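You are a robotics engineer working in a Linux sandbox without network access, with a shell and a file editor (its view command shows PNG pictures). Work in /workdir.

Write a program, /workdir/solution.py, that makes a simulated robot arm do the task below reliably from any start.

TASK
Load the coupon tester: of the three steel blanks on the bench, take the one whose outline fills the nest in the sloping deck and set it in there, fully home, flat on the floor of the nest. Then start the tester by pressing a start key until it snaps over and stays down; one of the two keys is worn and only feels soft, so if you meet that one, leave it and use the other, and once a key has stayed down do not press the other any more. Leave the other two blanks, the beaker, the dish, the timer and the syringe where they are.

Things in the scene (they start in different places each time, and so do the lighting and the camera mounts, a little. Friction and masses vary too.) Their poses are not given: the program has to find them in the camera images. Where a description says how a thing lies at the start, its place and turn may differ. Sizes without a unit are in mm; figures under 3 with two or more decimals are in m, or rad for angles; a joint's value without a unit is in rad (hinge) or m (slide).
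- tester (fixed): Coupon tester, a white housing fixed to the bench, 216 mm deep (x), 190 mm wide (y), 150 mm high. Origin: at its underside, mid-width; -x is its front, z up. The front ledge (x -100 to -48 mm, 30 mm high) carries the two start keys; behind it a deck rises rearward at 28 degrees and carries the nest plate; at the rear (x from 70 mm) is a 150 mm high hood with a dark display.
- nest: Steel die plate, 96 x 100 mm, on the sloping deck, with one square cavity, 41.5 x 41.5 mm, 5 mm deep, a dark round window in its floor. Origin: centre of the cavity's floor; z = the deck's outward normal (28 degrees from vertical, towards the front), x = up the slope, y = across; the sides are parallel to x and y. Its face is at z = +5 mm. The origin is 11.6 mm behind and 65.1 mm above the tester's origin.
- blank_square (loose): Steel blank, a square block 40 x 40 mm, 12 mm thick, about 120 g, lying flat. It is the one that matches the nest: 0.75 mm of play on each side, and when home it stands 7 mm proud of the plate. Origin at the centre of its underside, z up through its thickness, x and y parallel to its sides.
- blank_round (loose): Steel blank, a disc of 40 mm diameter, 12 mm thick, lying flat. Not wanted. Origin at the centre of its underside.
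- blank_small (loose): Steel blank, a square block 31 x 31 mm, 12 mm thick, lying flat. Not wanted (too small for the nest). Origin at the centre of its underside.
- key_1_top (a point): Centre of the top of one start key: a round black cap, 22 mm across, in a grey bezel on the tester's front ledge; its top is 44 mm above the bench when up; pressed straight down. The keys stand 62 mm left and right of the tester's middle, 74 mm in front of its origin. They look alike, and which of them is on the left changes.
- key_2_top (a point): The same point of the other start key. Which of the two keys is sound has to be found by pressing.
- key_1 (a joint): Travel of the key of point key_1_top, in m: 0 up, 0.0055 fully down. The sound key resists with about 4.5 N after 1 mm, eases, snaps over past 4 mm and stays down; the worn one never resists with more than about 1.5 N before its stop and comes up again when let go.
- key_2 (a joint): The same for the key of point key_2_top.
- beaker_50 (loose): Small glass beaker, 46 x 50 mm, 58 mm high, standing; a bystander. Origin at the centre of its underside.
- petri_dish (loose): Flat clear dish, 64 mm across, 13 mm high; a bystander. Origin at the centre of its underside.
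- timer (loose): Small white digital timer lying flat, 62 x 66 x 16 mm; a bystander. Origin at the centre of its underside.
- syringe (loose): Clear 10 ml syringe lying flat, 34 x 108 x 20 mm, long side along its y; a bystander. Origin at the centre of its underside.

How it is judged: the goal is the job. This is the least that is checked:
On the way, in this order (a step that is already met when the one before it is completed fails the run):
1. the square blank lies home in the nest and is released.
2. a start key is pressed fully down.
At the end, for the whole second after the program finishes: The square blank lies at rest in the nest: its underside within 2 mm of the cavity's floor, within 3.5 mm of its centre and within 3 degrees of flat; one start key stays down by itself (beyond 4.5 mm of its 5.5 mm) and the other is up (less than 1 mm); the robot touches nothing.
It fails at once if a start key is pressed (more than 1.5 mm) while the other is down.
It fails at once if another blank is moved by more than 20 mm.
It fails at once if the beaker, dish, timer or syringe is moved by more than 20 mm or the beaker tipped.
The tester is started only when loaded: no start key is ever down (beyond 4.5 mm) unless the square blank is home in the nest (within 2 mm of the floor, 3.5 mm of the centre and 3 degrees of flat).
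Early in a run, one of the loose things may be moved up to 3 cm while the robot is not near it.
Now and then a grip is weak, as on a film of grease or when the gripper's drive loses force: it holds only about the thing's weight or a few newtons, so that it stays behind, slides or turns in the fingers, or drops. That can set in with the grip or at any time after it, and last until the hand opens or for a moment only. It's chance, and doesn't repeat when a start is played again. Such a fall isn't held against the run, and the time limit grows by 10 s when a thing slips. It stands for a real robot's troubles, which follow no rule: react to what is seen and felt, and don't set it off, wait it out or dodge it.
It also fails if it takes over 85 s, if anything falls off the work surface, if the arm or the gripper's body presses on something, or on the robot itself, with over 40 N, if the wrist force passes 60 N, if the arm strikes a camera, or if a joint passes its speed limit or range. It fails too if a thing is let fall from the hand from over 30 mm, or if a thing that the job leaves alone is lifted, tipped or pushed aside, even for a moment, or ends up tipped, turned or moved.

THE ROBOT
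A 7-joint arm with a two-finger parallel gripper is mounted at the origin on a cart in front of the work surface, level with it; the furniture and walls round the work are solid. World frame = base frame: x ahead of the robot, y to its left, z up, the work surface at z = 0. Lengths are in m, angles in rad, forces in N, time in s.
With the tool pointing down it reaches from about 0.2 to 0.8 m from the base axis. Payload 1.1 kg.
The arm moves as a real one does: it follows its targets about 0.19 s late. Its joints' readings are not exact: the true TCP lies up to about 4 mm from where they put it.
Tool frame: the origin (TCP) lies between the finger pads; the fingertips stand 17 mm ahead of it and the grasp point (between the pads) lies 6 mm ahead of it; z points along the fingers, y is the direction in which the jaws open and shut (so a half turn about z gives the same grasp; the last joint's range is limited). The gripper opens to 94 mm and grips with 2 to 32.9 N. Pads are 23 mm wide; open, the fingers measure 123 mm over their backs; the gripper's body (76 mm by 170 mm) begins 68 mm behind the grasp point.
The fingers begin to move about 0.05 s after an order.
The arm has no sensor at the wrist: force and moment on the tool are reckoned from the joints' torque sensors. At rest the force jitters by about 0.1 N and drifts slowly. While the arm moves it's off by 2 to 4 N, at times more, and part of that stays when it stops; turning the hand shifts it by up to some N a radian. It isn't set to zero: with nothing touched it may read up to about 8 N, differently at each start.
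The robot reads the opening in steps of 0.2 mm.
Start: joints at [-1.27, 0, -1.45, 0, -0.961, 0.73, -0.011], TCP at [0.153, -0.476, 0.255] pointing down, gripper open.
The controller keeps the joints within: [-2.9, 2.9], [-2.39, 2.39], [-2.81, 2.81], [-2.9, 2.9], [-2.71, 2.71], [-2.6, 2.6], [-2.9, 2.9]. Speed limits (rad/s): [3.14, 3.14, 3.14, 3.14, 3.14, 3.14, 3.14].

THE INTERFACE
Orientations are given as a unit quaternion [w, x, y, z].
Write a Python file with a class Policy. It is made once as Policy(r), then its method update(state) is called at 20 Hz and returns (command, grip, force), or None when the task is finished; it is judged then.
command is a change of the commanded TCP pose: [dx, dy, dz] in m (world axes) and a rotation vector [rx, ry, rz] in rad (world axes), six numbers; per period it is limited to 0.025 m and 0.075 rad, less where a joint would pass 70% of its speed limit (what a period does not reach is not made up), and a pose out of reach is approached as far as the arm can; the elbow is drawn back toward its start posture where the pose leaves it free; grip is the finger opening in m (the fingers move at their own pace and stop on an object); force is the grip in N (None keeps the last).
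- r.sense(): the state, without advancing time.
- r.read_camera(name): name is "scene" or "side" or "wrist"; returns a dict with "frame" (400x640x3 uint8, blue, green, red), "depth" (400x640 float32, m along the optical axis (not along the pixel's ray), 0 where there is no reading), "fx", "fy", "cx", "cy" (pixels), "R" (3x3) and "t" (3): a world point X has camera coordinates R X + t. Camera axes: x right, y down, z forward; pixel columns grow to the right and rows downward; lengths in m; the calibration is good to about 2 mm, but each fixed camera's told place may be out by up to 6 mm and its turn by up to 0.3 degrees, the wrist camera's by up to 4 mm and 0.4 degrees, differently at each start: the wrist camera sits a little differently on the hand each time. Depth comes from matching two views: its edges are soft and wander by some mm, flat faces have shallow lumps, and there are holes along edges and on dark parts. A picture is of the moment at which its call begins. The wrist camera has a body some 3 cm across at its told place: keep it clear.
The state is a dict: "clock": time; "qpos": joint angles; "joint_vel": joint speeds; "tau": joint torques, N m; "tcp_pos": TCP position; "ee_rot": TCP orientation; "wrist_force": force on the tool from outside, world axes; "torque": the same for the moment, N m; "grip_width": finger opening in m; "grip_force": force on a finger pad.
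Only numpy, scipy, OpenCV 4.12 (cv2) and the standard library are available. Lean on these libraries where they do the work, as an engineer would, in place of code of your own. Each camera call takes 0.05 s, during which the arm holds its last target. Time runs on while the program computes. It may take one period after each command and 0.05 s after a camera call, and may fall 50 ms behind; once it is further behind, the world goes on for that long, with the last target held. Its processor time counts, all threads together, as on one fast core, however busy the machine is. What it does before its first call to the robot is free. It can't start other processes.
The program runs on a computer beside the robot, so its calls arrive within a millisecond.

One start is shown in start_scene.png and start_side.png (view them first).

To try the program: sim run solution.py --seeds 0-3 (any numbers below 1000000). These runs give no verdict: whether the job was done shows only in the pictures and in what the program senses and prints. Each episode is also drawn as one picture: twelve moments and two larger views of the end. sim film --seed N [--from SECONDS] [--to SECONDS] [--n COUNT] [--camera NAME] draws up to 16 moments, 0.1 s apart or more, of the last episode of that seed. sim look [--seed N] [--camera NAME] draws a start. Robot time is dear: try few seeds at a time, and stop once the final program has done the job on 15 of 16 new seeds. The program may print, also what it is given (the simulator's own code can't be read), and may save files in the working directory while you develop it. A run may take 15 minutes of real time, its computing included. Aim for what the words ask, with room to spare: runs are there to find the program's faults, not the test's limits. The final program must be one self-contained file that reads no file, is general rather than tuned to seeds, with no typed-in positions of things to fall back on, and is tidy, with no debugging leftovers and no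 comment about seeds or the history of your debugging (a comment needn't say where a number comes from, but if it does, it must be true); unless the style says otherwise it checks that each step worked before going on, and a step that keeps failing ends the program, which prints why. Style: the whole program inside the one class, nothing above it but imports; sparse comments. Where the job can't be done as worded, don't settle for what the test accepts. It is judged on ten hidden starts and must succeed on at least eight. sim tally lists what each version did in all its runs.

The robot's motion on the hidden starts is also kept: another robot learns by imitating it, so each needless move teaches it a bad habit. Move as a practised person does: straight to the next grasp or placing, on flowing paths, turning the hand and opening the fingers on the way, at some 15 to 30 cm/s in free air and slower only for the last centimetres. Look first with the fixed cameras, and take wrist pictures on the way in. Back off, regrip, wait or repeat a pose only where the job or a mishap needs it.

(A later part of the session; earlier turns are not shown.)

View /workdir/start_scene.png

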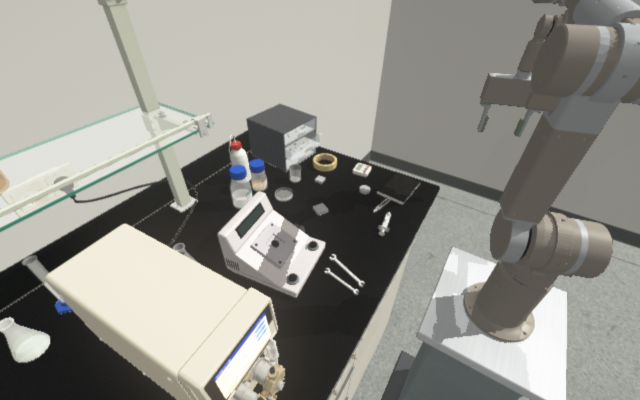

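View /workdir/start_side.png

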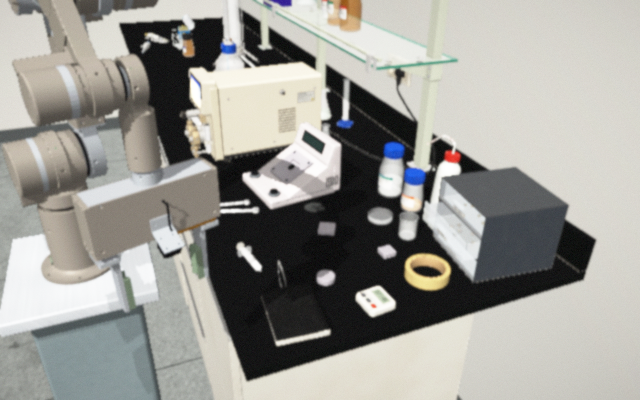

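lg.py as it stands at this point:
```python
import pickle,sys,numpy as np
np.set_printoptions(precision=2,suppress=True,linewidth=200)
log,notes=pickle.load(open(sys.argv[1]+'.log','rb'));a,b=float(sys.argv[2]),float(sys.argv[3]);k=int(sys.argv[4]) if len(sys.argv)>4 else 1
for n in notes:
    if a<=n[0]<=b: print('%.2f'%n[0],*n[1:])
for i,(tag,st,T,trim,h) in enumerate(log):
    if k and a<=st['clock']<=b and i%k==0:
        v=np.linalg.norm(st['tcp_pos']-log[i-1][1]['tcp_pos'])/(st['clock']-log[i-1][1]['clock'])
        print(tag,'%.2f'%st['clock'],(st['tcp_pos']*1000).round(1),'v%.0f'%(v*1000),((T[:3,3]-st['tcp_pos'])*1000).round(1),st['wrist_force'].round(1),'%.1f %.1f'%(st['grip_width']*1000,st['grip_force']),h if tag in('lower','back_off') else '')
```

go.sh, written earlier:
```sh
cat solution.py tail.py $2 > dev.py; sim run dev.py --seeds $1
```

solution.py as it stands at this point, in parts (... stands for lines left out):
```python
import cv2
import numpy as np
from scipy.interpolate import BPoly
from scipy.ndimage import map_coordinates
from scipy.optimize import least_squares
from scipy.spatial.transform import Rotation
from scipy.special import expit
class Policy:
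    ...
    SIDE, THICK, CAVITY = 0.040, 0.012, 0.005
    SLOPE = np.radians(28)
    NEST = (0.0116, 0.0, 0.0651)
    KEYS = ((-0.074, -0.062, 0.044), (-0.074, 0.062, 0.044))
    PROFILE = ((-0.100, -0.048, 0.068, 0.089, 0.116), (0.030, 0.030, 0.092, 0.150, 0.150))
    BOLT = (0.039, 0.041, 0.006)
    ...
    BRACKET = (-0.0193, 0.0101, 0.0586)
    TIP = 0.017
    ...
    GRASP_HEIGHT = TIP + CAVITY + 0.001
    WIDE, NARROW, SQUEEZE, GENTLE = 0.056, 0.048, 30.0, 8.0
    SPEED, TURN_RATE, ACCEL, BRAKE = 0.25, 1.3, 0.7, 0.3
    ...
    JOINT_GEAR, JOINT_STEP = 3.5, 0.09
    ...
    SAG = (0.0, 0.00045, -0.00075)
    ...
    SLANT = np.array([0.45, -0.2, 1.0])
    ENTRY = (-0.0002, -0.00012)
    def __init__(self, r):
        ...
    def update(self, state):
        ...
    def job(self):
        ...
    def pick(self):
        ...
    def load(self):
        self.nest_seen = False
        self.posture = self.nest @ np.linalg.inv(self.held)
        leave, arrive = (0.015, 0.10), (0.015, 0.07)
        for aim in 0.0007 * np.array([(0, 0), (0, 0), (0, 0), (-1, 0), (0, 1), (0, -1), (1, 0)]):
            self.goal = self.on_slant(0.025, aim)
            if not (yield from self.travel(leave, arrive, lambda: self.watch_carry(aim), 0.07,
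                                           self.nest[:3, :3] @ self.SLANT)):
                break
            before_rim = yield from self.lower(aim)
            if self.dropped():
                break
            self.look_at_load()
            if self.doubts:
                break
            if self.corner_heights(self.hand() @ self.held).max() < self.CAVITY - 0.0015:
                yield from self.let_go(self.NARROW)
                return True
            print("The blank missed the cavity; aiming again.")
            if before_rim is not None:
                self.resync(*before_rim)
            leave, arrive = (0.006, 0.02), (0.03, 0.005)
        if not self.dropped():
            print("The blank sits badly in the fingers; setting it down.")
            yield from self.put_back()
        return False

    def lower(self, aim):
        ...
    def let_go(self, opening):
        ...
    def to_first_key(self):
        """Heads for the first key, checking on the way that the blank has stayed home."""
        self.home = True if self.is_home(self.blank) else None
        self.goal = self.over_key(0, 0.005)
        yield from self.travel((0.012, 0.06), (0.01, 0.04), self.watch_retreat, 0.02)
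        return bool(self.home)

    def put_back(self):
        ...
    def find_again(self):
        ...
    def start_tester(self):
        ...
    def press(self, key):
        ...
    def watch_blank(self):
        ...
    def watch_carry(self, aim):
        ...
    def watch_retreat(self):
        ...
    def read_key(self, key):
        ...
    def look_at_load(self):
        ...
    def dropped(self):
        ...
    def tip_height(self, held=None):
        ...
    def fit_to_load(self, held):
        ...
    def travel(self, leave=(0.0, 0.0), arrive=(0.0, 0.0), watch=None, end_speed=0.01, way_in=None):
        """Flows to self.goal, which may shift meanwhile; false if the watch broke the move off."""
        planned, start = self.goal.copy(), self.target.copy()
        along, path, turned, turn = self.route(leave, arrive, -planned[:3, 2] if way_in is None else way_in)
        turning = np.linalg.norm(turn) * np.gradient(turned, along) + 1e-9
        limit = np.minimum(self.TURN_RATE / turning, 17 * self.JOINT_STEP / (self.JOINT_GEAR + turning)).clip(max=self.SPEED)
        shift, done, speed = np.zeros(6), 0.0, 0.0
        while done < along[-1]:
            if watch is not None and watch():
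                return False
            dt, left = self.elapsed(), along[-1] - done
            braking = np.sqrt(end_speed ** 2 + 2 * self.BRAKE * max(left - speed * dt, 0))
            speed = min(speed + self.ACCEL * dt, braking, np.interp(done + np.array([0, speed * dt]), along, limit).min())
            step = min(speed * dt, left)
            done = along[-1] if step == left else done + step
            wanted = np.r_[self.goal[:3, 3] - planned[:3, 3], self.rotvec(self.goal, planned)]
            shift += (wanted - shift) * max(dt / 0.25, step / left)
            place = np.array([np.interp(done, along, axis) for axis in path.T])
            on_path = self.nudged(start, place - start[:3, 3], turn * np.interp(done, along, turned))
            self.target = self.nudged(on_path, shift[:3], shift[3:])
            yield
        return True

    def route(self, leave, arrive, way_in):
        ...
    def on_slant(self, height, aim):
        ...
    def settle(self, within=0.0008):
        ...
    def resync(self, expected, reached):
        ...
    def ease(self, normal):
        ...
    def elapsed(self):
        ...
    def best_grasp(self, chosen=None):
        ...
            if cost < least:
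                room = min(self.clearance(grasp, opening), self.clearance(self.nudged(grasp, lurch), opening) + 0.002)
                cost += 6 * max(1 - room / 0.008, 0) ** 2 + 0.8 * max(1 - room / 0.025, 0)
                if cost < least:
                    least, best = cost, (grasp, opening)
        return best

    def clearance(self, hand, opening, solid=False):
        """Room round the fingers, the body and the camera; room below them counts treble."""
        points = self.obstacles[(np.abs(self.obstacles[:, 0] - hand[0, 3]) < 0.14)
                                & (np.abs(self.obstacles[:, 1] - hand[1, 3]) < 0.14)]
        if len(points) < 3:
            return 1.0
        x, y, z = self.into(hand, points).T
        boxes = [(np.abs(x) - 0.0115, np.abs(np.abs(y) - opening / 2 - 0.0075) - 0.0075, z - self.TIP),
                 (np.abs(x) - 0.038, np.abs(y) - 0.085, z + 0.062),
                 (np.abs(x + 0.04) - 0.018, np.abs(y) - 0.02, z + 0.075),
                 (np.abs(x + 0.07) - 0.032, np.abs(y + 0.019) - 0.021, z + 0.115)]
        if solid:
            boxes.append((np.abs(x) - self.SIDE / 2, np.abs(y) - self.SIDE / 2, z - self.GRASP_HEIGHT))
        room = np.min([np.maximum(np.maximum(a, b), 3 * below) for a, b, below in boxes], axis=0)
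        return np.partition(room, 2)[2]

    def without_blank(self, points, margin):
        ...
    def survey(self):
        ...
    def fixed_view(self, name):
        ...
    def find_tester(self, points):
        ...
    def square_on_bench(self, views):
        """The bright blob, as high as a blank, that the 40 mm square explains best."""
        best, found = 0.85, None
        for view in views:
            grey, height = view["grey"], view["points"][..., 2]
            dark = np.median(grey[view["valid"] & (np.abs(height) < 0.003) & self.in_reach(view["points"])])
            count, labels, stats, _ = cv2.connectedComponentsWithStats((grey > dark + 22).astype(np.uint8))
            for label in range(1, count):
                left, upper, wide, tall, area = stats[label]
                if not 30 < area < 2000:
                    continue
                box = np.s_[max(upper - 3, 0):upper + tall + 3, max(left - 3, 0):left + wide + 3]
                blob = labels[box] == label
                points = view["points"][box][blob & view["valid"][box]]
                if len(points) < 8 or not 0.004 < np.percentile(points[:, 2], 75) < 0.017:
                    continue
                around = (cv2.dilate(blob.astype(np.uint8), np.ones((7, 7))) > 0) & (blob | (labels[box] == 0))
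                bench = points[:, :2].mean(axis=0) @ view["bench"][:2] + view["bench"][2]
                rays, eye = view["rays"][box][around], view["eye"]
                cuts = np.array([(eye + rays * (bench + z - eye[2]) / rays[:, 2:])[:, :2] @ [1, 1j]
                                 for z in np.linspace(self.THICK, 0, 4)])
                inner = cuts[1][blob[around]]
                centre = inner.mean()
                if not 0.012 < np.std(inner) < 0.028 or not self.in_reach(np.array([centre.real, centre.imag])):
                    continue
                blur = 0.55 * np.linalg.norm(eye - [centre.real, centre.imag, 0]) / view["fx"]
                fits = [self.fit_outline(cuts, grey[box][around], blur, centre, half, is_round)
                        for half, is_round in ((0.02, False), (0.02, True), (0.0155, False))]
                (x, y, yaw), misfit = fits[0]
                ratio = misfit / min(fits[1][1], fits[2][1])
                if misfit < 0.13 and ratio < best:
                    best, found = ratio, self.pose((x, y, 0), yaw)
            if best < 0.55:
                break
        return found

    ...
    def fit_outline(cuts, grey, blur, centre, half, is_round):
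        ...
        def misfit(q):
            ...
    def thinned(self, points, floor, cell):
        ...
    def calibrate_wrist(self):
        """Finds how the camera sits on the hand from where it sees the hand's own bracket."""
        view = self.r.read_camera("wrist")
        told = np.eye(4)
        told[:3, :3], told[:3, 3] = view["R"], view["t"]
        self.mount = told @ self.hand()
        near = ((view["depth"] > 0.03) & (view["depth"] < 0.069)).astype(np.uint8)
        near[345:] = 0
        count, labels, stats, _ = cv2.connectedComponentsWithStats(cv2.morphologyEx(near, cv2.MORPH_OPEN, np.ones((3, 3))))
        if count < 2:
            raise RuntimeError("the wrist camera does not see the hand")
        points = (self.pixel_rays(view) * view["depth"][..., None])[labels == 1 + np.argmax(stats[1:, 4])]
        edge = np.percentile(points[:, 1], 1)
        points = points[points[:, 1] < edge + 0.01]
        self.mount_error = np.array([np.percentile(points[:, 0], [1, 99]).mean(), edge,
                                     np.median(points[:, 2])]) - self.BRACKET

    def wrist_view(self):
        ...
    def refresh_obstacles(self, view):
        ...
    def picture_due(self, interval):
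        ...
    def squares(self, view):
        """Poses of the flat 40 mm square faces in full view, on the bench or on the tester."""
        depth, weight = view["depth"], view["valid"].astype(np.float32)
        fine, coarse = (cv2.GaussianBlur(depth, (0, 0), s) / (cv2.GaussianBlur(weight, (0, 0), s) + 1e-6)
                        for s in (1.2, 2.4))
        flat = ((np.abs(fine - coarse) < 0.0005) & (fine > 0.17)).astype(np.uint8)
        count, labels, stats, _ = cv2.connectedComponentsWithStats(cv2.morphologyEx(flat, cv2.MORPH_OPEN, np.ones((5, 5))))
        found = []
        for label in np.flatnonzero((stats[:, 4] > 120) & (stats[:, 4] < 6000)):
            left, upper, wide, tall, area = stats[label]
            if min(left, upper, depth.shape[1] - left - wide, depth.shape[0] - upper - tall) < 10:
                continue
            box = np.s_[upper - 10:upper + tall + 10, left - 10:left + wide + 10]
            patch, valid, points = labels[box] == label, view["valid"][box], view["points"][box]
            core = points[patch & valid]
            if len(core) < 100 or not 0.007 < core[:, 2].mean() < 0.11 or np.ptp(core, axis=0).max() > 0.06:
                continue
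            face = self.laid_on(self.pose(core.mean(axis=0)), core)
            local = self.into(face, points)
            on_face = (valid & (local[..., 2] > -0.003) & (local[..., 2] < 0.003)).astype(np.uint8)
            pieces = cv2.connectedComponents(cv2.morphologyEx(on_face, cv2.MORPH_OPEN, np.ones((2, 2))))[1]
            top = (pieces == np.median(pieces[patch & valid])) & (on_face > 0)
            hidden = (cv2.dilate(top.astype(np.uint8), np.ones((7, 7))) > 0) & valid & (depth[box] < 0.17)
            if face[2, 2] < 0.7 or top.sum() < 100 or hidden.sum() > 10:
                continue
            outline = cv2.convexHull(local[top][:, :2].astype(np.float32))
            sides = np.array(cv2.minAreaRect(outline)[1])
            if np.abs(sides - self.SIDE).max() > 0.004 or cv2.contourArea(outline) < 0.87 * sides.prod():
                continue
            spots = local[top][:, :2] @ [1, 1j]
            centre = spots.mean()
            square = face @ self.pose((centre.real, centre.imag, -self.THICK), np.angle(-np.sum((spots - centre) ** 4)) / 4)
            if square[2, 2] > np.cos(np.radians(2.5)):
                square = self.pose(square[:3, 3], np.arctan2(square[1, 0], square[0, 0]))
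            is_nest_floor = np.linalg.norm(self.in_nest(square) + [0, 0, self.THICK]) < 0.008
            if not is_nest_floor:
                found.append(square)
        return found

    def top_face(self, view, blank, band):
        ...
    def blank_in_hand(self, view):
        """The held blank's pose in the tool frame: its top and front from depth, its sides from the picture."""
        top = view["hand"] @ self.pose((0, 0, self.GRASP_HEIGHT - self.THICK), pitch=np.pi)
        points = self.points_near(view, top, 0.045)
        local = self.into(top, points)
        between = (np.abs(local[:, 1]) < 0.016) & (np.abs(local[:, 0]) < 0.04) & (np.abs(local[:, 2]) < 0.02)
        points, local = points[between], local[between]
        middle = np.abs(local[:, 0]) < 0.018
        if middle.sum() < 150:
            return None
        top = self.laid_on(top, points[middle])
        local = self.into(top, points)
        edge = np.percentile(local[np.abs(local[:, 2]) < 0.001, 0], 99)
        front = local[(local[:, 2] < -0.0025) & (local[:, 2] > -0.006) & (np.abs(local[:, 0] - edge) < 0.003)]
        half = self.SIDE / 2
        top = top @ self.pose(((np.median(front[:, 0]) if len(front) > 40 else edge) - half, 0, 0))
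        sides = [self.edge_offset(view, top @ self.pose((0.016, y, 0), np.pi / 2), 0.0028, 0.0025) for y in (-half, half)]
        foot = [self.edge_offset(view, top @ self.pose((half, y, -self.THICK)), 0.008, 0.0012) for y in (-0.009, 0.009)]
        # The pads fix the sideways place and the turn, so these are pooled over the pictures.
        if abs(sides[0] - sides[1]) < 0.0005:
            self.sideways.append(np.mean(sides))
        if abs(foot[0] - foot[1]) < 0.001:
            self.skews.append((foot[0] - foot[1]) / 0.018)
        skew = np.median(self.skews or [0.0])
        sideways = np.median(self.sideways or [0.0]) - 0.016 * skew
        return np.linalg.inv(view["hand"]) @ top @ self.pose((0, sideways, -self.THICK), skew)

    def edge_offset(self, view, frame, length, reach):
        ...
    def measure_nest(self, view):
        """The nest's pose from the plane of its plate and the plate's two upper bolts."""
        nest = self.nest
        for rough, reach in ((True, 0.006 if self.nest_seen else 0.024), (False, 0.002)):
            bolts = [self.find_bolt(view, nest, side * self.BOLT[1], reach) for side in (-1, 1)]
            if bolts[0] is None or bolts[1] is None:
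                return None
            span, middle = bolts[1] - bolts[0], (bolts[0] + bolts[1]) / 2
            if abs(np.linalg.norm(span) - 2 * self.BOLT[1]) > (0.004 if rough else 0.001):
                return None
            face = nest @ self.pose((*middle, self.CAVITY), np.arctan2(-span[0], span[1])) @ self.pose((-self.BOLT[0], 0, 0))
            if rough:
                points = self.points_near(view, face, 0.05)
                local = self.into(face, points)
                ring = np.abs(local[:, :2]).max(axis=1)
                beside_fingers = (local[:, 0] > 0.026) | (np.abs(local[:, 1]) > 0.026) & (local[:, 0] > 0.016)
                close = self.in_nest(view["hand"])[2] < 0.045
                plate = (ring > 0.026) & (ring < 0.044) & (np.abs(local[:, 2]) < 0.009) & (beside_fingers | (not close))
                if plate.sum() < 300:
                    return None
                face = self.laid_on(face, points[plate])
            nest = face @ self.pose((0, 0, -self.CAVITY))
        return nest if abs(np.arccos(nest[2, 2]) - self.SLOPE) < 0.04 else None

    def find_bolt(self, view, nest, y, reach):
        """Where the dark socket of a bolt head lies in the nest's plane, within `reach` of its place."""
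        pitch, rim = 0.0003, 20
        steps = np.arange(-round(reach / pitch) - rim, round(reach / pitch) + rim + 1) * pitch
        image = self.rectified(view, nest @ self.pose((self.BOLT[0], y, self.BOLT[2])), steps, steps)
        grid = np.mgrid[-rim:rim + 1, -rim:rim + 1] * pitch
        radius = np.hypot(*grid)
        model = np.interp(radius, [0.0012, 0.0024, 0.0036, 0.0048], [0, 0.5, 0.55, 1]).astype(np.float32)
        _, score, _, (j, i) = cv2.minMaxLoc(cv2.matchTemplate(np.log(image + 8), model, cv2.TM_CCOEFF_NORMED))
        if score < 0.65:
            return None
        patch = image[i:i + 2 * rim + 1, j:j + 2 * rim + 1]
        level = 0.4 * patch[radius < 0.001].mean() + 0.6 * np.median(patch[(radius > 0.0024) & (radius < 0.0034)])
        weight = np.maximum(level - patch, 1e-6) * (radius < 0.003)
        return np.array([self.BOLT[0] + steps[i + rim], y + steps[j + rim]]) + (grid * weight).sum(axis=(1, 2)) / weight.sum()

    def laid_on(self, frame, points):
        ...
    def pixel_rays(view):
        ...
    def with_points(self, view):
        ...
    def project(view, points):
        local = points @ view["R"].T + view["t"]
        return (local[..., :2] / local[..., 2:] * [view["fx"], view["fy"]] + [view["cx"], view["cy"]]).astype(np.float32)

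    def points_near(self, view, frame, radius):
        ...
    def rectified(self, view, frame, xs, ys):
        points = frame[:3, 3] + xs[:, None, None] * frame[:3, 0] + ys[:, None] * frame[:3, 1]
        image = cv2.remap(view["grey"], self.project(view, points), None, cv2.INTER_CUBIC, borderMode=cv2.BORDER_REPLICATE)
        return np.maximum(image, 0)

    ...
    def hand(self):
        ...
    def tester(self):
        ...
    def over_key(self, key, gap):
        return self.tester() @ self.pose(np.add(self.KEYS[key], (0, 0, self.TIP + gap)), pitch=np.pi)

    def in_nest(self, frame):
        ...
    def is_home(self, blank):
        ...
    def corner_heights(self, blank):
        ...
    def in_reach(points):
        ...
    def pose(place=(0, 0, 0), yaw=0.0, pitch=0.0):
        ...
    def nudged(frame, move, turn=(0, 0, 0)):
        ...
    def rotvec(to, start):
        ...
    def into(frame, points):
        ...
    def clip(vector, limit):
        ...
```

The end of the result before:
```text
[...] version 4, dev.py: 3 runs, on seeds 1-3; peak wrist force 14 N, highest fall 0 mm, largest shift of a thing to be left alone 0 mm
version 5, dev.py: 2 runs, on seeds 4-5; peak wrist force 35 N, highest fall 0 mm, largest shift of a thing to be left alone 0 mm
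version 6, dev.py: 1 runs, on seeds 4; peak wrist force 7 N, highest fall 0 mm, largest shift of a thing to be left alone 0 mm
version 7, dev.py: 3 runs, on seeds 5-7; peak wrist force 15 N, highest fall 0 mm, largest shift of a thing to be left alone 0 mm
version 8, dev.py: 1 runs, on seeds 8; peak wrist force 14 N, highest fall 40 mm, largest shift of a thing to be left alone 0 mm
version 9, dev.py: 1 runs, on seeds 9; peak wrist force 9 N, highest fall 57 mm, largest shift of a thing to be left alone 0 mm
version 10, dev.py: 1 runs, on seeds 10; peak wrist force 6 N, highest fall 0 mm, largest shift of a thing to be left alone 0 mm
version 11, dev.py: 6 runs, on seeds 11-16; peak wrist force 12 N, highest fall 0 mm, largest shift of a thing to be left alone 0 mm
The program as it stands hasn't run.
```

```bash
cd /workdir && cat off.py; cat > kc.py <<'E'
from off import *
import sys,glob,cv2
seen=set()
for f in sorted(glob.glob('d/r*.p0')):
    try: pics=pickle.load(open(f,'rb'))
    except Exception as e: continue
    r=R({n:c for n,c,st in pics[:3]});r.d['st']=pics[0][2]
    try: p=Policy(r);p.survey()
    except Exception as e: print(f,e);continue
    T=p.tester();k=tuple(T[:2,3].round(2))
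    if k in seen: continue
    seen.add(k)
    o=p.obstacles;m=o[(o[:,2]>.16)&(o[:,1]>.25)&(o[:,0]>.35)]
    loc=p.into(T,o);hi=loc[(loc[:,2]>.105)&(loc[:,0]<0.0)&(loc[:,0]>-.15)&(loc[:,1]>.05)]
    print(f,T[:3,3].round(3),'yaw %.0f'%np.degrees(np.arctan2(T[1,0],T[0,0])),'machine ymin',np.percentile(m[:,1],2).round(3),'tall-left y in tester',np.sort(hi[:,1])[:3].round(3))
E
python3 kc.py
```

```text
import pickle,glob,time,numpy as np
from solution import Policy,Rotation
np.set_printoptions(precision=2,suppress=True,linewidth=200)
class R:
    def __init__(s,d): s.d=d
    def sense(s): return s.d['st']
    def read_camera(s,n): return s.d[n]
def show(T,ref=None):
    if T is None: return None
    if ref is not None: T=np.linalg.inv(ref)@T
    return np.r_[T[:3,3]*1000,Rotation.from_matrix(T[:3,:3]).as_euler('ZYX',degrees=True)]
if __name__=='__main__':
  for f in sorted(glob.glob('d/s*.pkl'))[::-1]:
    r=R(pickle.load(open(f,'rb')));p=Policy(r);t=time.time();p.survey();t=time.time()-t
    t1=time.time();p.goal=p.best_grasp(p.obstacles);p.route(0,.2)
    print('%.2f %.3f'%(t,time.time()-t1),show(p.nest),show(p.blank),len(p.obstacles),show(p.goal@p.pose(pitch=np.pi))[3],np.array([p.clearance(p.blank@p.pose((0,0,.023),k*np.pi/2,np.pi),p.obstacles) for k in range(4)])*1000)
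  log,pics=pickle.load(open('d/ex1.pkl','rb'));p.sideways=[];p.skews=[];p.nest_seen=False
  for i,(tag,c,st) in enumerate(pics):
    if c['fx']!=pics[0][1]['fx']: continue
    r.d['wrist']=c;t=time.time();v=p.wrist_view();t1=time.time()
    if i<10 or i>23: o=[show(s) for s in p.squares(v)],(show(p.top_face(v,p.pose((.4985,-.1545,0),.86),.004)) if i<10 else '')
    else:
        h=p.blank_in_hand(v);n=p.measure_nest(v)
        if n is not None:p.nest=n;p.nest_seen=True
        o=show(h,p.pose(pitch=np.pi)),np.ravel(p.dbg)*1000,show(n)
    print(tag,'%.3f %.3f'%(t1-t,time.time()-t1),*o)
d/r19035_1346.p0 [0.6  0.13 0.  ] yaw 12 machine ymin 0.388 tall-left y in tester [0.27 0.27 0.27]
d/r19638_1507.p0 [0.55 0.12 0.  ] yaw 3 machine ymin 0.39 tall-left y in tester [0.27 0.27 0.27]
d/r19643_1506.p0 [0.58 0.18 0.  ] yaw -11 machine ymin 0.394 tall-left y in tester [0.19 0.19 0.19]
d/r19820_1638.p0 [0.62 0.17 0.  ] yaw -6 machine ymin 0.387 tall-left y in tester [0.2 0.2 0.2]
d/r19950_1636.p0 [0.61 0.11 0.  ] yaw -12 machine ymin 0.381 tall-left y in tester [0.25 0.25 0.25]
d/r20212_1776.p0 [0.62 0.08 0.  ] yaw -8 machine ymin 0.39 tall-left y in tester [0.3 0.3 0.3]
d/r20217_1775.p0 [0.59 0.01 0.  ] yaw -3 machine ymin 0.392 tall-left y in tester [0.36 0.37 0.37]
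d/r20345_1863.p0 [0.56 0.19 0.  ] yaw 8 machine ymin 0.385 tall-left y in tester [0.2 0.2 0.2]
d/r20438_1884.p0 [0.53 0.19 0.  ] yaw 8 machine ymin 0.388 tall-left y in tester [0.2 0.2 0.2]
d/r20494_1907.p0 [0.62 0.06 0.  ] yaw -10 machine ymin 0.391 tall-left y in tester [0.3  0.31 0.31]
d/r22092_2080.p0 [0.63 0.19 0.  ] yaw -9 machine ymin 0.391 tall-left y in tester [0.17 0.18 0.18]
d/r22093_2081.p0 [0.61 0.09 0.  ] yaw -7 machine ymin 0.382 tall-left y in tester [0.28 0.28 0.28]
d/r22097_2084.p0 [0.54 0.21 0.  ] yaw 10 machine ymin 0.386 tall-left y in tester [0.18 0.18 0.18]
d/r22101_2078.p0 [0.54 0.03 0.  ] yaw -14 machine ymin 0.381 tall-left y in tester [0.33 0.33 0.33]
d/r22130_2115.p0 [0.5  0.25 0.  ] yaw -3 machine ymin 0.386 tall-left y in tester [0.12 0.12 0.12]
d/r22138_2112.p0 [0.62 0.14 0.  ] yaw -13 machine ymin 0.393 tall-left y in tester [0.23 0.23 0.23]
```

```bash
cd /workdir && cat > kc2.py <<'E'
from off import *
import sys,glob,cv2
pics=pickle.load(open('d/r22130_2115.p0','rb'))
r=R({n:c for n,c,st in pics[:3]});r.d['st']=pics[0][2];p=Policy(r);p.survey()
vs=[p.fixed_view(n) for n in('scene','side')]
P=np.vstack([v['points'][v['steady']] for v in vs]);P=P[(P[:,0]>.3)&(P[:,0]<.9)&(P[:,1]>.05)&(P[:,1]<.65)&(P[:,2]>.01)&(P[:,2]<.5)]
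a=np.zeros((600,600,3),'u1');b=a.copy()
for x,y,z in P[np.argsort(P[:,2])]:
    c=cv2.applyColorMap(np.uint8([[min(z/.4,1)*255]]),cv2.COLORMAP_JET)[0,0].tolist()
    cv2.circle(a,(int((.65-y)*1000),int((.9-x)*1000)),1,c,-1)
    if x<.55: cv2.circle(b,(int((.65-y)*1000),int(590-z*1000)),1,c,-1)
for k in(0,1):
    x,y,z=p.over_key(k,0)[:3,3];cv2.circle(a,(int((.65-y)*1000),int((.9-x)*1000)),11,(255,255,255))
    print([(d,round(p.clearance(p.over_key(k,0)@p.pose(yaw=np.radians(d)),0)*1000)) for d in(0,30,45,60,75,90,-90)])
print(P[:,2].max())
cv2.imwrite('kc.png',np.vstack([np.hstack([a,b]),cv2.resize(np.hstack([pics[0][1]['frame'],pics[1][1]['frame']]),(1200,375))]))
E
python3 kc2.py; sim film --seed 15 --from 9 --to 14 --n 4 --camera side
```

View /workdir/kc.png

```text
[(0, 5), (30, 5), (45, 5), (60, 5), (75, 5), (90, 5), (-90, 5)]
[(0, -18), (30, -17), (45, -10), (60, 0), (75, 1), (90, 1), (-90, -21)]
0.41632366
picture: /workdir/pics/part_0_15.png
```

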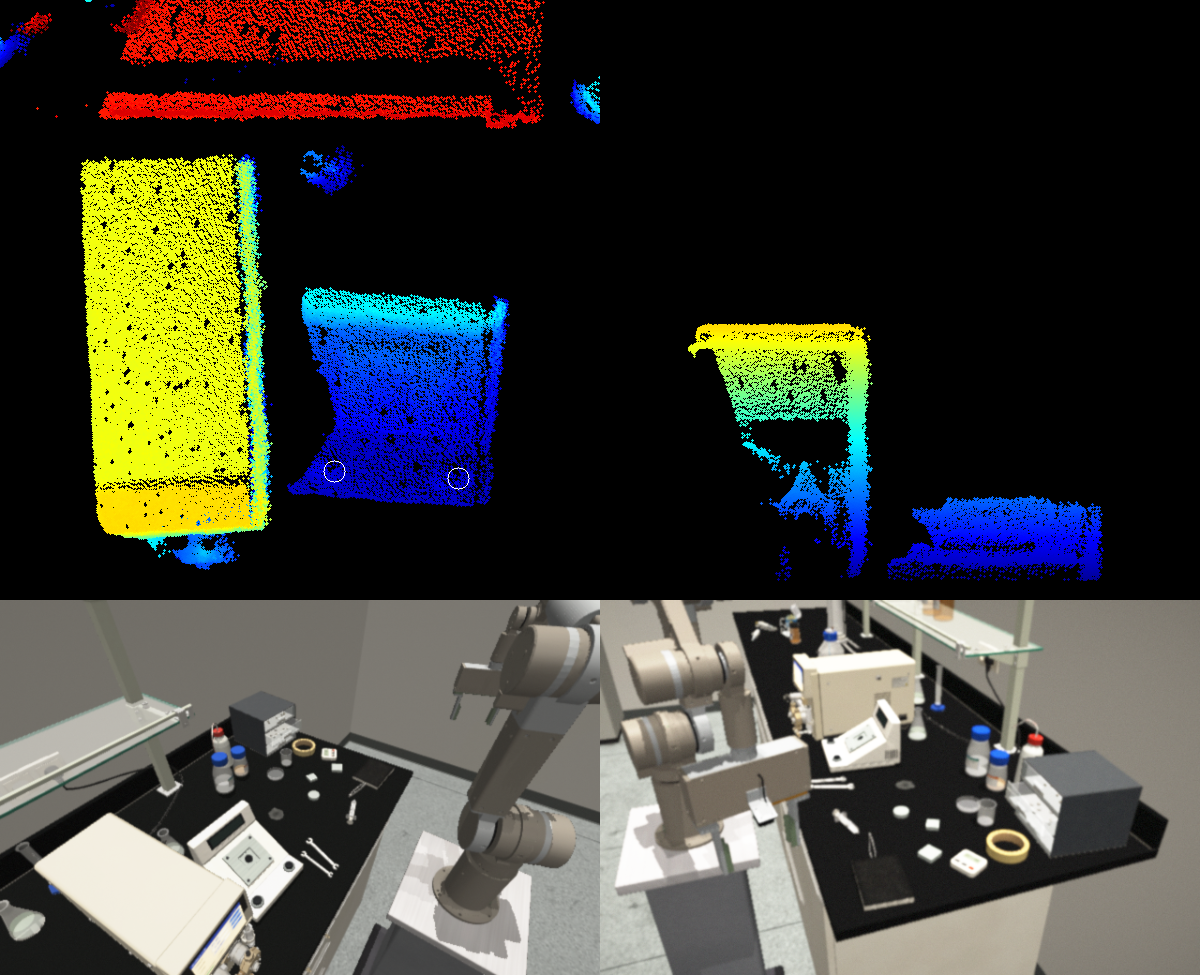

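```bash
cd /workdir && python3 - <<'E'
s=open('solution.py').read()
def rep(a,b):
    global s
    assert s.count(a)==1,a
    s=s.replace(a,b)
rep('''        self.home = True if self.is_home(self.blank) else None
''','''        self.home = True if self.is_home(self.blank) else None
        self.on_keys = [self.key_pose(place) for place in self.KEYS]
''')
rep('''        return self.tester() @ self.pose(np.add(self.KEYS[key], (0, 0, self.TIP + gap)), pitch=np.pi)
''','''        return self.nudged(self.on_keys[key], (0, 0, gap))
''')
rep('''    def clearance(self, hand''','''    def key_pose(self, place):
        """The hand on a key, turned no further than it takes to clear whatever stands beside the tester."""
        poses = [self.tester() @ self.pose(np.add(place, (0, 0, self.TIP)), -np.sign(place[1]) * turn, np.pi)
                 for turn in np.radians([0, 60, 75, 90])]
        return max(poses, key=lambda hand: min(self.clearance(self.nudged(hand, (0, 0, 0.02)), 0.0), 0.018))

    def clearance(self, hand''')
rep('The blank sits badly in the fingers; setting it down.','The blank cannot be seated as it is held; setting it down.')
rep('''        limit = np.minimum(self.TURN_RATE / turning, 17 * self.JOINT_STEP / (self.JOINT_GEAR + turning)).clip(max=self.SPEED)
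''','''        limit = np.minimum(self.TURN_RATE / turning, 17 * self.JOINT_STEP / (self.JOINT_GEAR + turning))
        limit = np.minimum(limit, self.SPEED)
''')
open('solution.py','w').write(s)
E
cat > kc3.py <<'E'
from off import *
import sys,glob,cv2
for f in sorted(glob.glob('d/r2*.p0')):
    pics=pickle.load(open(f,'rb'))
    r=R({n:c for n,c,st in pics[:3]});r.d['st']=pics[0][2]
    p=Policy(r);p.survey();T=p.tester();t=time.time()
    k=[p.key_pose(q) for q in p.KEYS];t=time.time()-t
    log,_=pickle.load(open(f[:-2]+'log','rb'))
    print(f,T[:2,3],'%.3f'%t,[(round(show(h@p.pose(pitch=np.pi),T)[3]),round(1000*p.clearance(p.nudged(h,(0,0,.02)),0))) for h in k],np.array(log[-1][1]['qpos']))
E
python3 kc3.py
cat > ik.py <<'E'

_P2=Policy
class Policy(_P2):
    skipped=False
    def press(s,key):
        if not s.skipped:
            s.skipped=True
            yield
            return False
        return (yield from super().press(key))
E
awk 'length>120{print FILENAME": "FNR": "length}' solution.py
```

```text
d/r20156_1749.p0 [0.61 0.11] 0.003 [(0, 39), (0, 36)] [ 0.12  0.18 -1.6  -0.   -0.82  0.54  0.32]
d/r20212_1776.p0 [0.62 0.08] 0.003 [(0, 37), (0, 37)] [ 0.04  0.23 -1.55 -0.   -0.8   0.55  0.16]
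d/r20215_1774.p0 [0.62 0.17] 0.003 [(0, 32), (0, 37)] [ 0.41  0.37 -1.38 -0.   -0.76  0.62  0.51]
d/r20217_1775.p0 [0.59 0.01] 0.003 [(0, 37), (0, 38)] [ 0.14  0.15 -1.64 -0.   -0.82  0.53  0.2 ]
d/r20345_1863.p0 [0.56 0.19] 0.003 [(0, 36), (0, 37)] [ 0.46  0.19 -1.6  -0.   -0.81  0.54  0.31]
d/r20438_1884.p0 [0.53 0.19] 0.006 [(0, 37), (0, 37)] [ 0.48  0.14 -1.64 -0.   -0.83  0.53  0.33]
d/r20494_1907.p0 [0.62 0.06] 0.006 [(0, 34), (0, 39)] [ 0.02  0.22 -1.57 -0.   -0.81  0.55  0.18]
d/r22092_2080.p0 [0.63 0.19] 0.004 [(0, 34), (0, 33)] [ 0.25  0.29 -1.48 -0.   -0.79  0.58  0.4 ]
d/r22093_2081.p0 [0.61 0.09] 0.004 [(0, 37), (0, 39)] [ 0.06  0.19 -1.59 -0.   -0.81  0.54  0.17]
d/r22097_2084.p0 [0.54 0.21] 0.004 [(0, 38), (0, 34)] [ 0.51  0.15 -1.64 -0.   -0.82  0.53  0.32]
d/r22101_2078.p0 [0.54 0.02] 0.004 [(0, 37), (0, 36)] [ 0.21  0.07 -1.72 -0.   -0.85  0.5   0.44]
d/r22130_2115.p0 [0.5  0.25] 0.004 [(0, 36), (-90, 25)] [ 0.44 -0.   -1.79 -0.   -0.87  0.48  0.51]
d/r22138_2112.p0 [0.62 0.14] 0.004 [(0, 39), (0, 39)] [ 0.36  0.38 -1.38 -0.   -0.76  0.62  0.57]
solution.py: 371: 122
solution.py: 605: 123
solution.py: 643: 123
solution.py: 668: 124
solution.py: 705: 122
solution.py: 734: 125
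solution.py: 762: 126
solution.py: 798: 121
solution.py: 808: 123
```

```bash
cd /workdir && python3 - <<'E'
s=open('solution.py').read()
def rep(a,b):
    global s
    assert s.count(a)==1,a
    s=s.replace(a,b)
rep('''            speed = min(speed + self.ACCEL * dt, braking, np.interp(done + np.array([0, speed * dt]), along, limit).min())
''','''            allowed = np.interp([done, done + speed * dt], along, limit).min()
            speed = min(speed + self.ACCEL * dt, braking, allowed)
''')
rep('''        count, labels, stats, _ = cv2.connectedComponentsWithStats(cv2.morphologyEx(near, cv2.MORPH_OPEN, np.ones((3, 3))))
''','''        near = cv2.morphologyEx(near, cv2.MORPH_OPEN, np.ones((3, 3)))
        count, labels, stats, _ = cv2.connectedComponentsWithStats(near)
''')
rep('''        count, labels, stats, _ = cv2.connectedComponentsWithStats(cv2.morphologyEx(flat, cv2.MORPH_OPEN, np.ones((5, 5))))
''','''        flat = cv2.morphologyEx(flat, cv2.MORPH_OPEN, np.ones((5, 5)))
        _, labels, stats, _ = cv2.connectedComponentsWithStats(flat)
''')
rep('''            left, upper, wide, tall, area = stats[label]
            if min(left''','''            left, upper, wide, tall, _ = stats[label]
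            if min(left''')
rep('''            square = face @ self.pose((centre.real, centre.imag, -self.THICK), np.angle(-np.sum((spots - centre) ** 4)) / 4)
''','''            yaw = np.angle(-np.sum((spots - centre) ** 4)) / 4
            square = face @ self.pose((centre.real, centre.imag, -self.THICK), yaw)
''')
rep('''        sides = [self.edge_offset(view, top @ self.pose((0.016, y, 0), np.pi / 2), 0.0028, 0.0025) for y in (-half, half)]
        foot = [self.edge_offset(view, top @ self.pose((half, y, -self.THICK)), 0.008, 0.0012) for y in (-0.009, 0.009)]
''','''        sides = [self.edge_offset(view, top @ self.pose((0.016, y, 0), np.pi / 2), 0.0028, 0.0025)
                 for y in (-half, half)]
        foot = [self.edge_offset(view, top @ self.pose((half, y, -self.THICK)), 0.008, 0.0012)
                for y in (-0.009, 0.009)]
''')
rep('''            face = nest @ self.pose((*middle, self.CAVITY), np.arctan2(-span[0], span[1])) @ self.pose((-self.BOLT[0], 0, 0))
''','''            between = nest @ self.pose((*middle, self.CAVITY), np.arctan2(-span[0], span[1]))
            face = between @ self.pose((-self.BOLT[0], 0, 0))
''')
rep('''        return np.array([self.BOLT[0] + steps[i + rim], y + steps[j + rim]]) + (grid * weight).sum(axis=(1, 2)) / weight.sum()
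''','''        matched = np.array([self.BOLT[0] + steps[i + rim], y + steps[j + rim]])
        return matched + (grid * weight).sum(axis=(1, 2)) / weight.sum()
''')
rep('''        return (local[..., :2] / local[..., 2:] * [view["fx"], view["fy"]] + [view["cx"], view["cy"]]).astype(np.float32)
''','''        pixels = local[..., :2] / local[..., 2:] * [view["fx"], view["fy"]] + [view["cx"], view["cy"]]
        return pixels.astype(np.float32)
''')
rep('''        image = cv2.remap(view["grey"], self.project(view, points), None, cv2.INTER_CUBIC, borderMode=cv2.BORDER_REPLICATE)
        return np.maximum(image, 0)
''','''        pixels = self.project(view, points)
        return np.maximum(cv2.remap(view["grey"], pixels, None, cv2.INTER_CUBIC, borderMode=cv2.BORDER_REPLICATE), 0)
''')
open('solution.py','w').write(s)
E
sh go.sh 16 ik.py
```

```text
seed 16: ran (18.22 s, 0.07 s of it while the program computed)
  peaks (forces smoothed over 0.04 s; joint_speed as a share of its limit): {'wrist_N': 7.94, 'joint_speed': 0.47}
  printed:
    survey 0.22 [521.68, -279.5, 0.0, 27.55, 0.0, 0.0]
    0.0-3.4 pick True [517.27, -302.9, -0.4, 28.96, 0.0, 0.0] w 39.4 open 0.056 room 21.8 mount [-0.6, 2.0, -2.1]
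    6.4-8.0 lower  rim [0.13, 0.16] [-0.86, 0.71, 0.01, 0.26, 0.27, -0.04] held [-2.1, -0.25, -23.64, -0.12, 0.21, 0.01] 3 10
    3.4-8.2 load True nest [510.28, 259.6, 65.51, -3.78, -28.3, -0.03] coarse [0.69, -10.97, -0.84, 0.27, 0.3, 0.17]
       home check [0.0, 0.06, 0.04, -0.0, -0.01, 0.28]
    8.2-9.5 to_first_key True
    9.5-9.6 press False
    11.6-12.9 press False
    15.0-16.2 press True
    The tester is loaded and started.
    end 16.9 key_down True d/r23168_2361
seed 16 drawn, picture: /workdir/pics/film_27_16.png
1 run
```

View /workdir/pics/film_27_16.png

```bash
cd /workdir && python3 lg.py d/r23168_2361 9.4 15.2 2; sim film --seed 16 --from 9.6 --to 13.2 --n 6 --camera side
```

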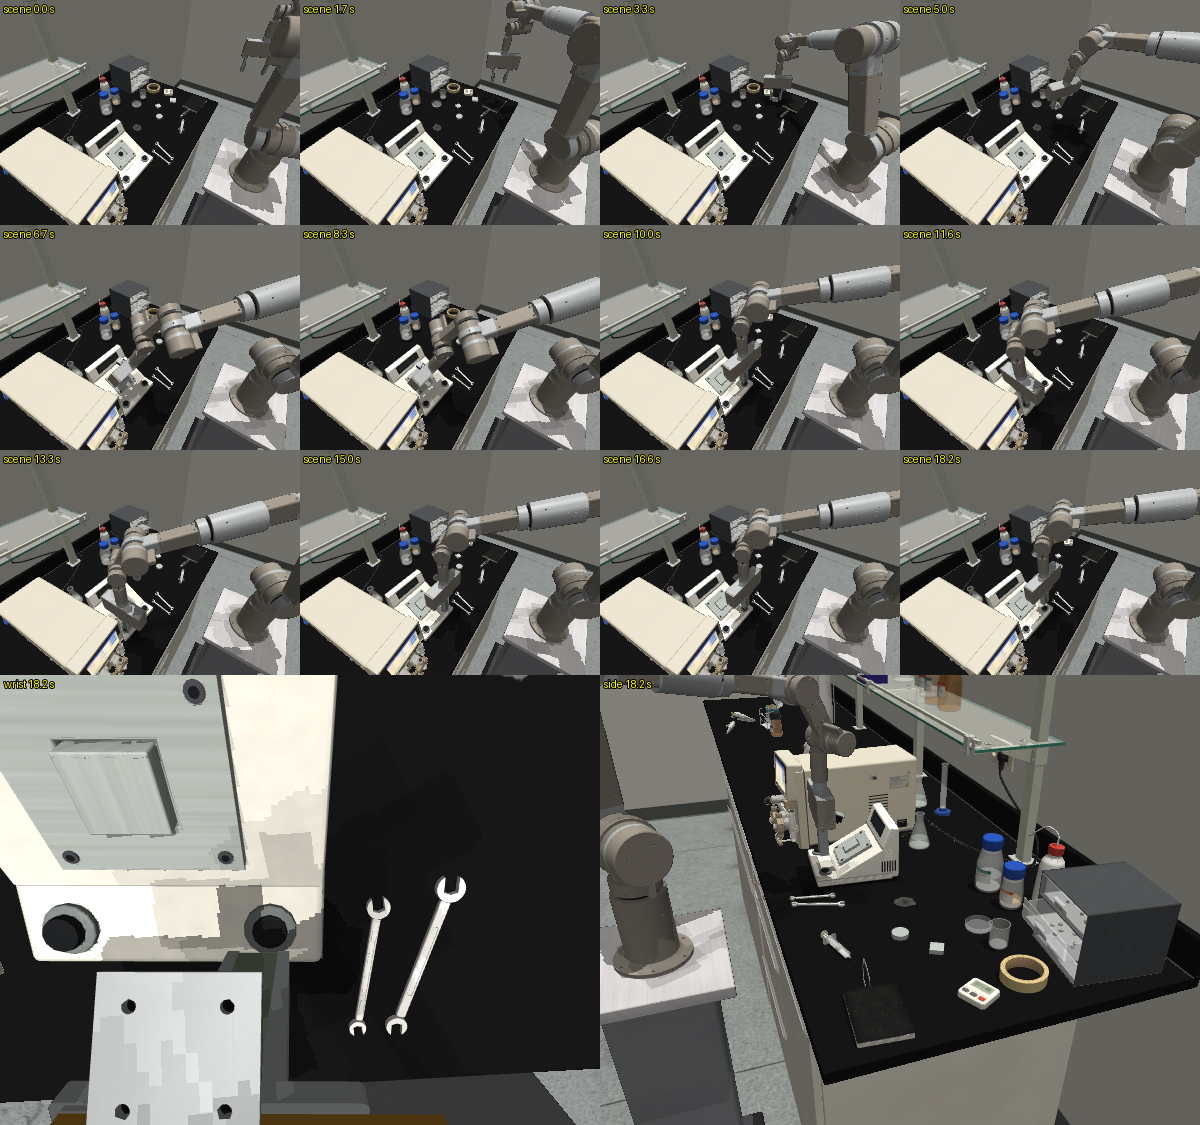

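```text
to_first_key 9.47 [420.6 203.7  74.9] v72 [ 0.5 -0.3 -8.6] [3.4 1.1 2.1] 0.5 0.0 
 9.57 [420.6 203.5  70. ] v42 [ 0.5 -0.1 -1.9] [3.  0.6 2.8] 0.5 0.0 
 9.67 [420.8 203.4  67.7] v16 [ 0.3 -0.   9.1] [1.9 1.3 2.9] 0.5 0.0 
 9.77 [420.8 203.3  67.7] v1 [ 0.7  6.5 20.7] [2.2 1.5 3.2] 0.5 0.0 
 9.87 [418.5 202.2  69.4] v51 [ 3.7 16.6 23.4] [3.3 1.3 1.1] 0.5 0.0 
 10.02 [421.9 207.5  82.1] v106 [ 1.  22.7 13.7] [3.3 1.4 1.8] 0.5 0.0 
 10.12 [423.3 213.5  88.2] v86 [ 0.1 23.7  8.8] [ 2.5 -0.4 -0.4] 0.5 0.0 
 10.22 [424.1 221.3  92.7] v88 [-0.3 22.7  5.2] [ 1.9 -1.  -0.7] 0.5 0.0 
 10.32 [424.  229.   94.7] v77 [ 0.2 21.5  3.7] [ 3.7 -1.  -0.3] 0.5 0.0 
 10.42 [423.6 235.8  95.6] v67 [ 1.  21.2  3.2] [ 2.8 -1.9  0.5] 0.5 0.0 
 10.52 [423.9 242.5  96.2] v69 [ 1.2 21.1  2.7] [ 0.6 -1.3 -0.1] 0.5 0.0 
 10.62 [424.5 249.1  96.6] v66 [ 1.1 21.2  2.1] [ 1.9 -2.2  0.5] 0.5 0.0 
 10.72 [425.  255.7  96.8] v66 [ 1.  21.6  1.6] [ 2.7 -1.7  1. ] 0.5 0.0 
 10.82 [425.5 262.3  96.8] v67 [ 1.  22.6  1. ] [ 0.4 -2.8  2.3] 0.5 0.0 
 10.92 [426.1 269.3  96.5] v71 [ 1.  24.4  0.1] [ 0.7 -1.6  1.1] 0.5 0.0 
 11.02 [426.8 276.7  96. ] v77 [ 1.1 28.1 -1.8] [ 0.5 -2.1  0.8] 0.5 0.0 
 11.12 [427.5 285.3  94.9] v91 [ 1.2 32.2 -5.5] [ 0.8 -1.9  0.7] 0.5 0.0 
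 11.22 [428.6 295.9  92.7] v116 [  0.6  29.4 -10.2] [ 0.4 -1.5  2.3] 0.5 0.0 
 11.32 [429.7 307.3  88.5] v120 [ -0.4  19.8 -13.6] [ 1.1 -0.6  2.5] 0.5 0.0 
 11.42 [429.7 315.4  82.2] v98 [ -0.4  11.6 -12.5] [-0.4 -0.7  2.3] 0.5 0.0 
 11.52 [429.2 320.6  75.7] v80 [ 0.1  6.5 -8.6] [-0.3 -1.2  2.6] 0.5 0.0 
press 11.62 [429.5 324.   71.2] v48 [-0.2  3.1 -5.9] [ 0.3 -0.1  1.5] 0.5 0.0 
press 11.72 [430.  326.   68.9] v27 [-0.7  1.1 -5.6] [-0.4 -1.   2.1] 0.5 0.0 
press 11.82 [430.6 327.3  67.5] v18 [-1.2 -0.2 -5.6] [ 0.3 -2.2  2.3] 0.5 0.0 
press 11.92 [431.1 328.2  66.2] v16 [-1.8 -1.1 -5.2] [ 0.1 -0.3  1.9] 0.5 0.0 
press 12.02 [431.5 328.7  65.1] v12 [-2.2 -1.6 -5. ] [-1.  -0.5  3.3] 0.5 0.0 
press 12.12 [430.9 328.4  63.3] v23 [-1.6 -1.3 -4.1] [-0.4  0.4  3.1] 0.5 0.0 
press 12.22 [430.1 327.8  61.4] v20 [-0.8 -0.7 -3.1] [-0.3  0.7  3.2] 0.5 0.0 
press 12.32 [429.9 327.6  60.1] v13 [-0.5 -0.5 -2.7] [-0.4  0.9  3. ] 0.5 0.2 
press 12.42 [429.8 327.6  59.1] v9 [-0.5 -0.5 -2.6] [-0.   0.8  3.8] 0.5 0.3 
press 12.52 [429.8 327.6  58.1] v10 [-0.5 -0.5 -2.5] [0.8 0.6 4.1] 0.5 0.4 
press 12.62 [429.8 327.6  57.2] v9 [-0.5 -0.5 -2.5] [-0.4  0.9  3.5] 0.5 0.5 
press 12.72 [429.8 327.6  56.2] v9 [-0.5 -0.5 -2.5] [0.5 0.4 3.8] 0.5 0.6 
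press 12.82 [429.8 327.5  55.3] v9 [-0.5 -0.5 -2.4] [1.5 0.1 4. ] 0.5 0.7 
 12.92 [429.9 327.6  54.7] v3 [-0.5 -0.5  1.7] [0.5 0.5 9.7] 0.5 3.4 
 13.02 [429.9 327.6  54.7] v0 [-0.6 -0.5 10.5] [ 0.   0.  10.8] 0.5 4.0 
 13.12 [429.9 327.6  54.7] v1 [-0.9 -6.6 22.4] [ 0.6  0.3 10.5] 0.5 4.0 
 13.22 [427.3 325.7  56.6] v66 [  1.  -13.4  25.7] [ 2.9 -0.3  1.7] 0.5 0.4 
 13.32 [424.  322.8  65.3] v104 [  3.8 -18.3  20. ] [-0.   0.8 -1.6] 0.5 0.0 
 13.42 [425.7 319.2  75.3] v105 [  1.4 -25.1  13.1] [1.2 0.7 0.7] 0.5 0.0 
 13.57 [425.3 309.5  81.6] v65 [  1.2 -25.2   8.9] [1.5 0.5 1.8] 0.5 0.0 
 13.72 [424.  300.7  84. ] v56 [  2.1 -22.8   7.6] [ 1.1  0.9 -0.5] 0.5 0.0 
 13.87 [423.2 291.8  85.9] v62 [  2.2 -23.7   6.9] [2.  1.  0.5] 0.5 0.0 
 14.02 [422.8 284.   87.4] v54 [  1.9 -25.9   6.2] [3.1 1.6 0.9] 0.5 0.0 
 14.17 [422.4 276.3  88.4] v53 [  1.6 -29.4   5.4] [1.9 2.9 1.6] 0.5 0.0 
 14.27 [422.2 271.3  88.9] v52 [  0.9 -37.8   4.2] [2.  3.1 1. ] 0.5 0.0 
 14.42 [421.6 261.7  89.5] v60 [  0.2 -47.2  -0.4] [2.3 2.  1.1] 0.5 0.0 
 14.57 [421.1 251.2  89.5] v71 [  0.  -47.1  -9.2] [2.6 2.  1.9] 0.5 0.0 
 14.72 [420.4 236.   87.3] v108 [  0.7 -32.6 -14.1] [2.4 2.8 2.1] 0.5 0.0 
 14.82 [420.2 222.9  81.8] v159 [  0.9 -19.6 -13. ] [3.6 3.3 4. ] 0.5 0.0 
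 14.92 [417.8 212.1  73.2] v124 [ 3.3 -8.8 -6.7] [2.4 1.1 2.4] 0.5 0.0 
press 15.02 [416.9 207.7  68.1] v50 [ 4.2 -4.4 -2.8] [2.9 2.8 1.9] 0.5 0.0 
press 15.12 [418.7 206.1  66.4] v26 [ 2.4 -2.8 -3.1] [2.1 1.4 2. ] 0.5 0.0 
picture: /workdir/pics/part_1_16.png
```

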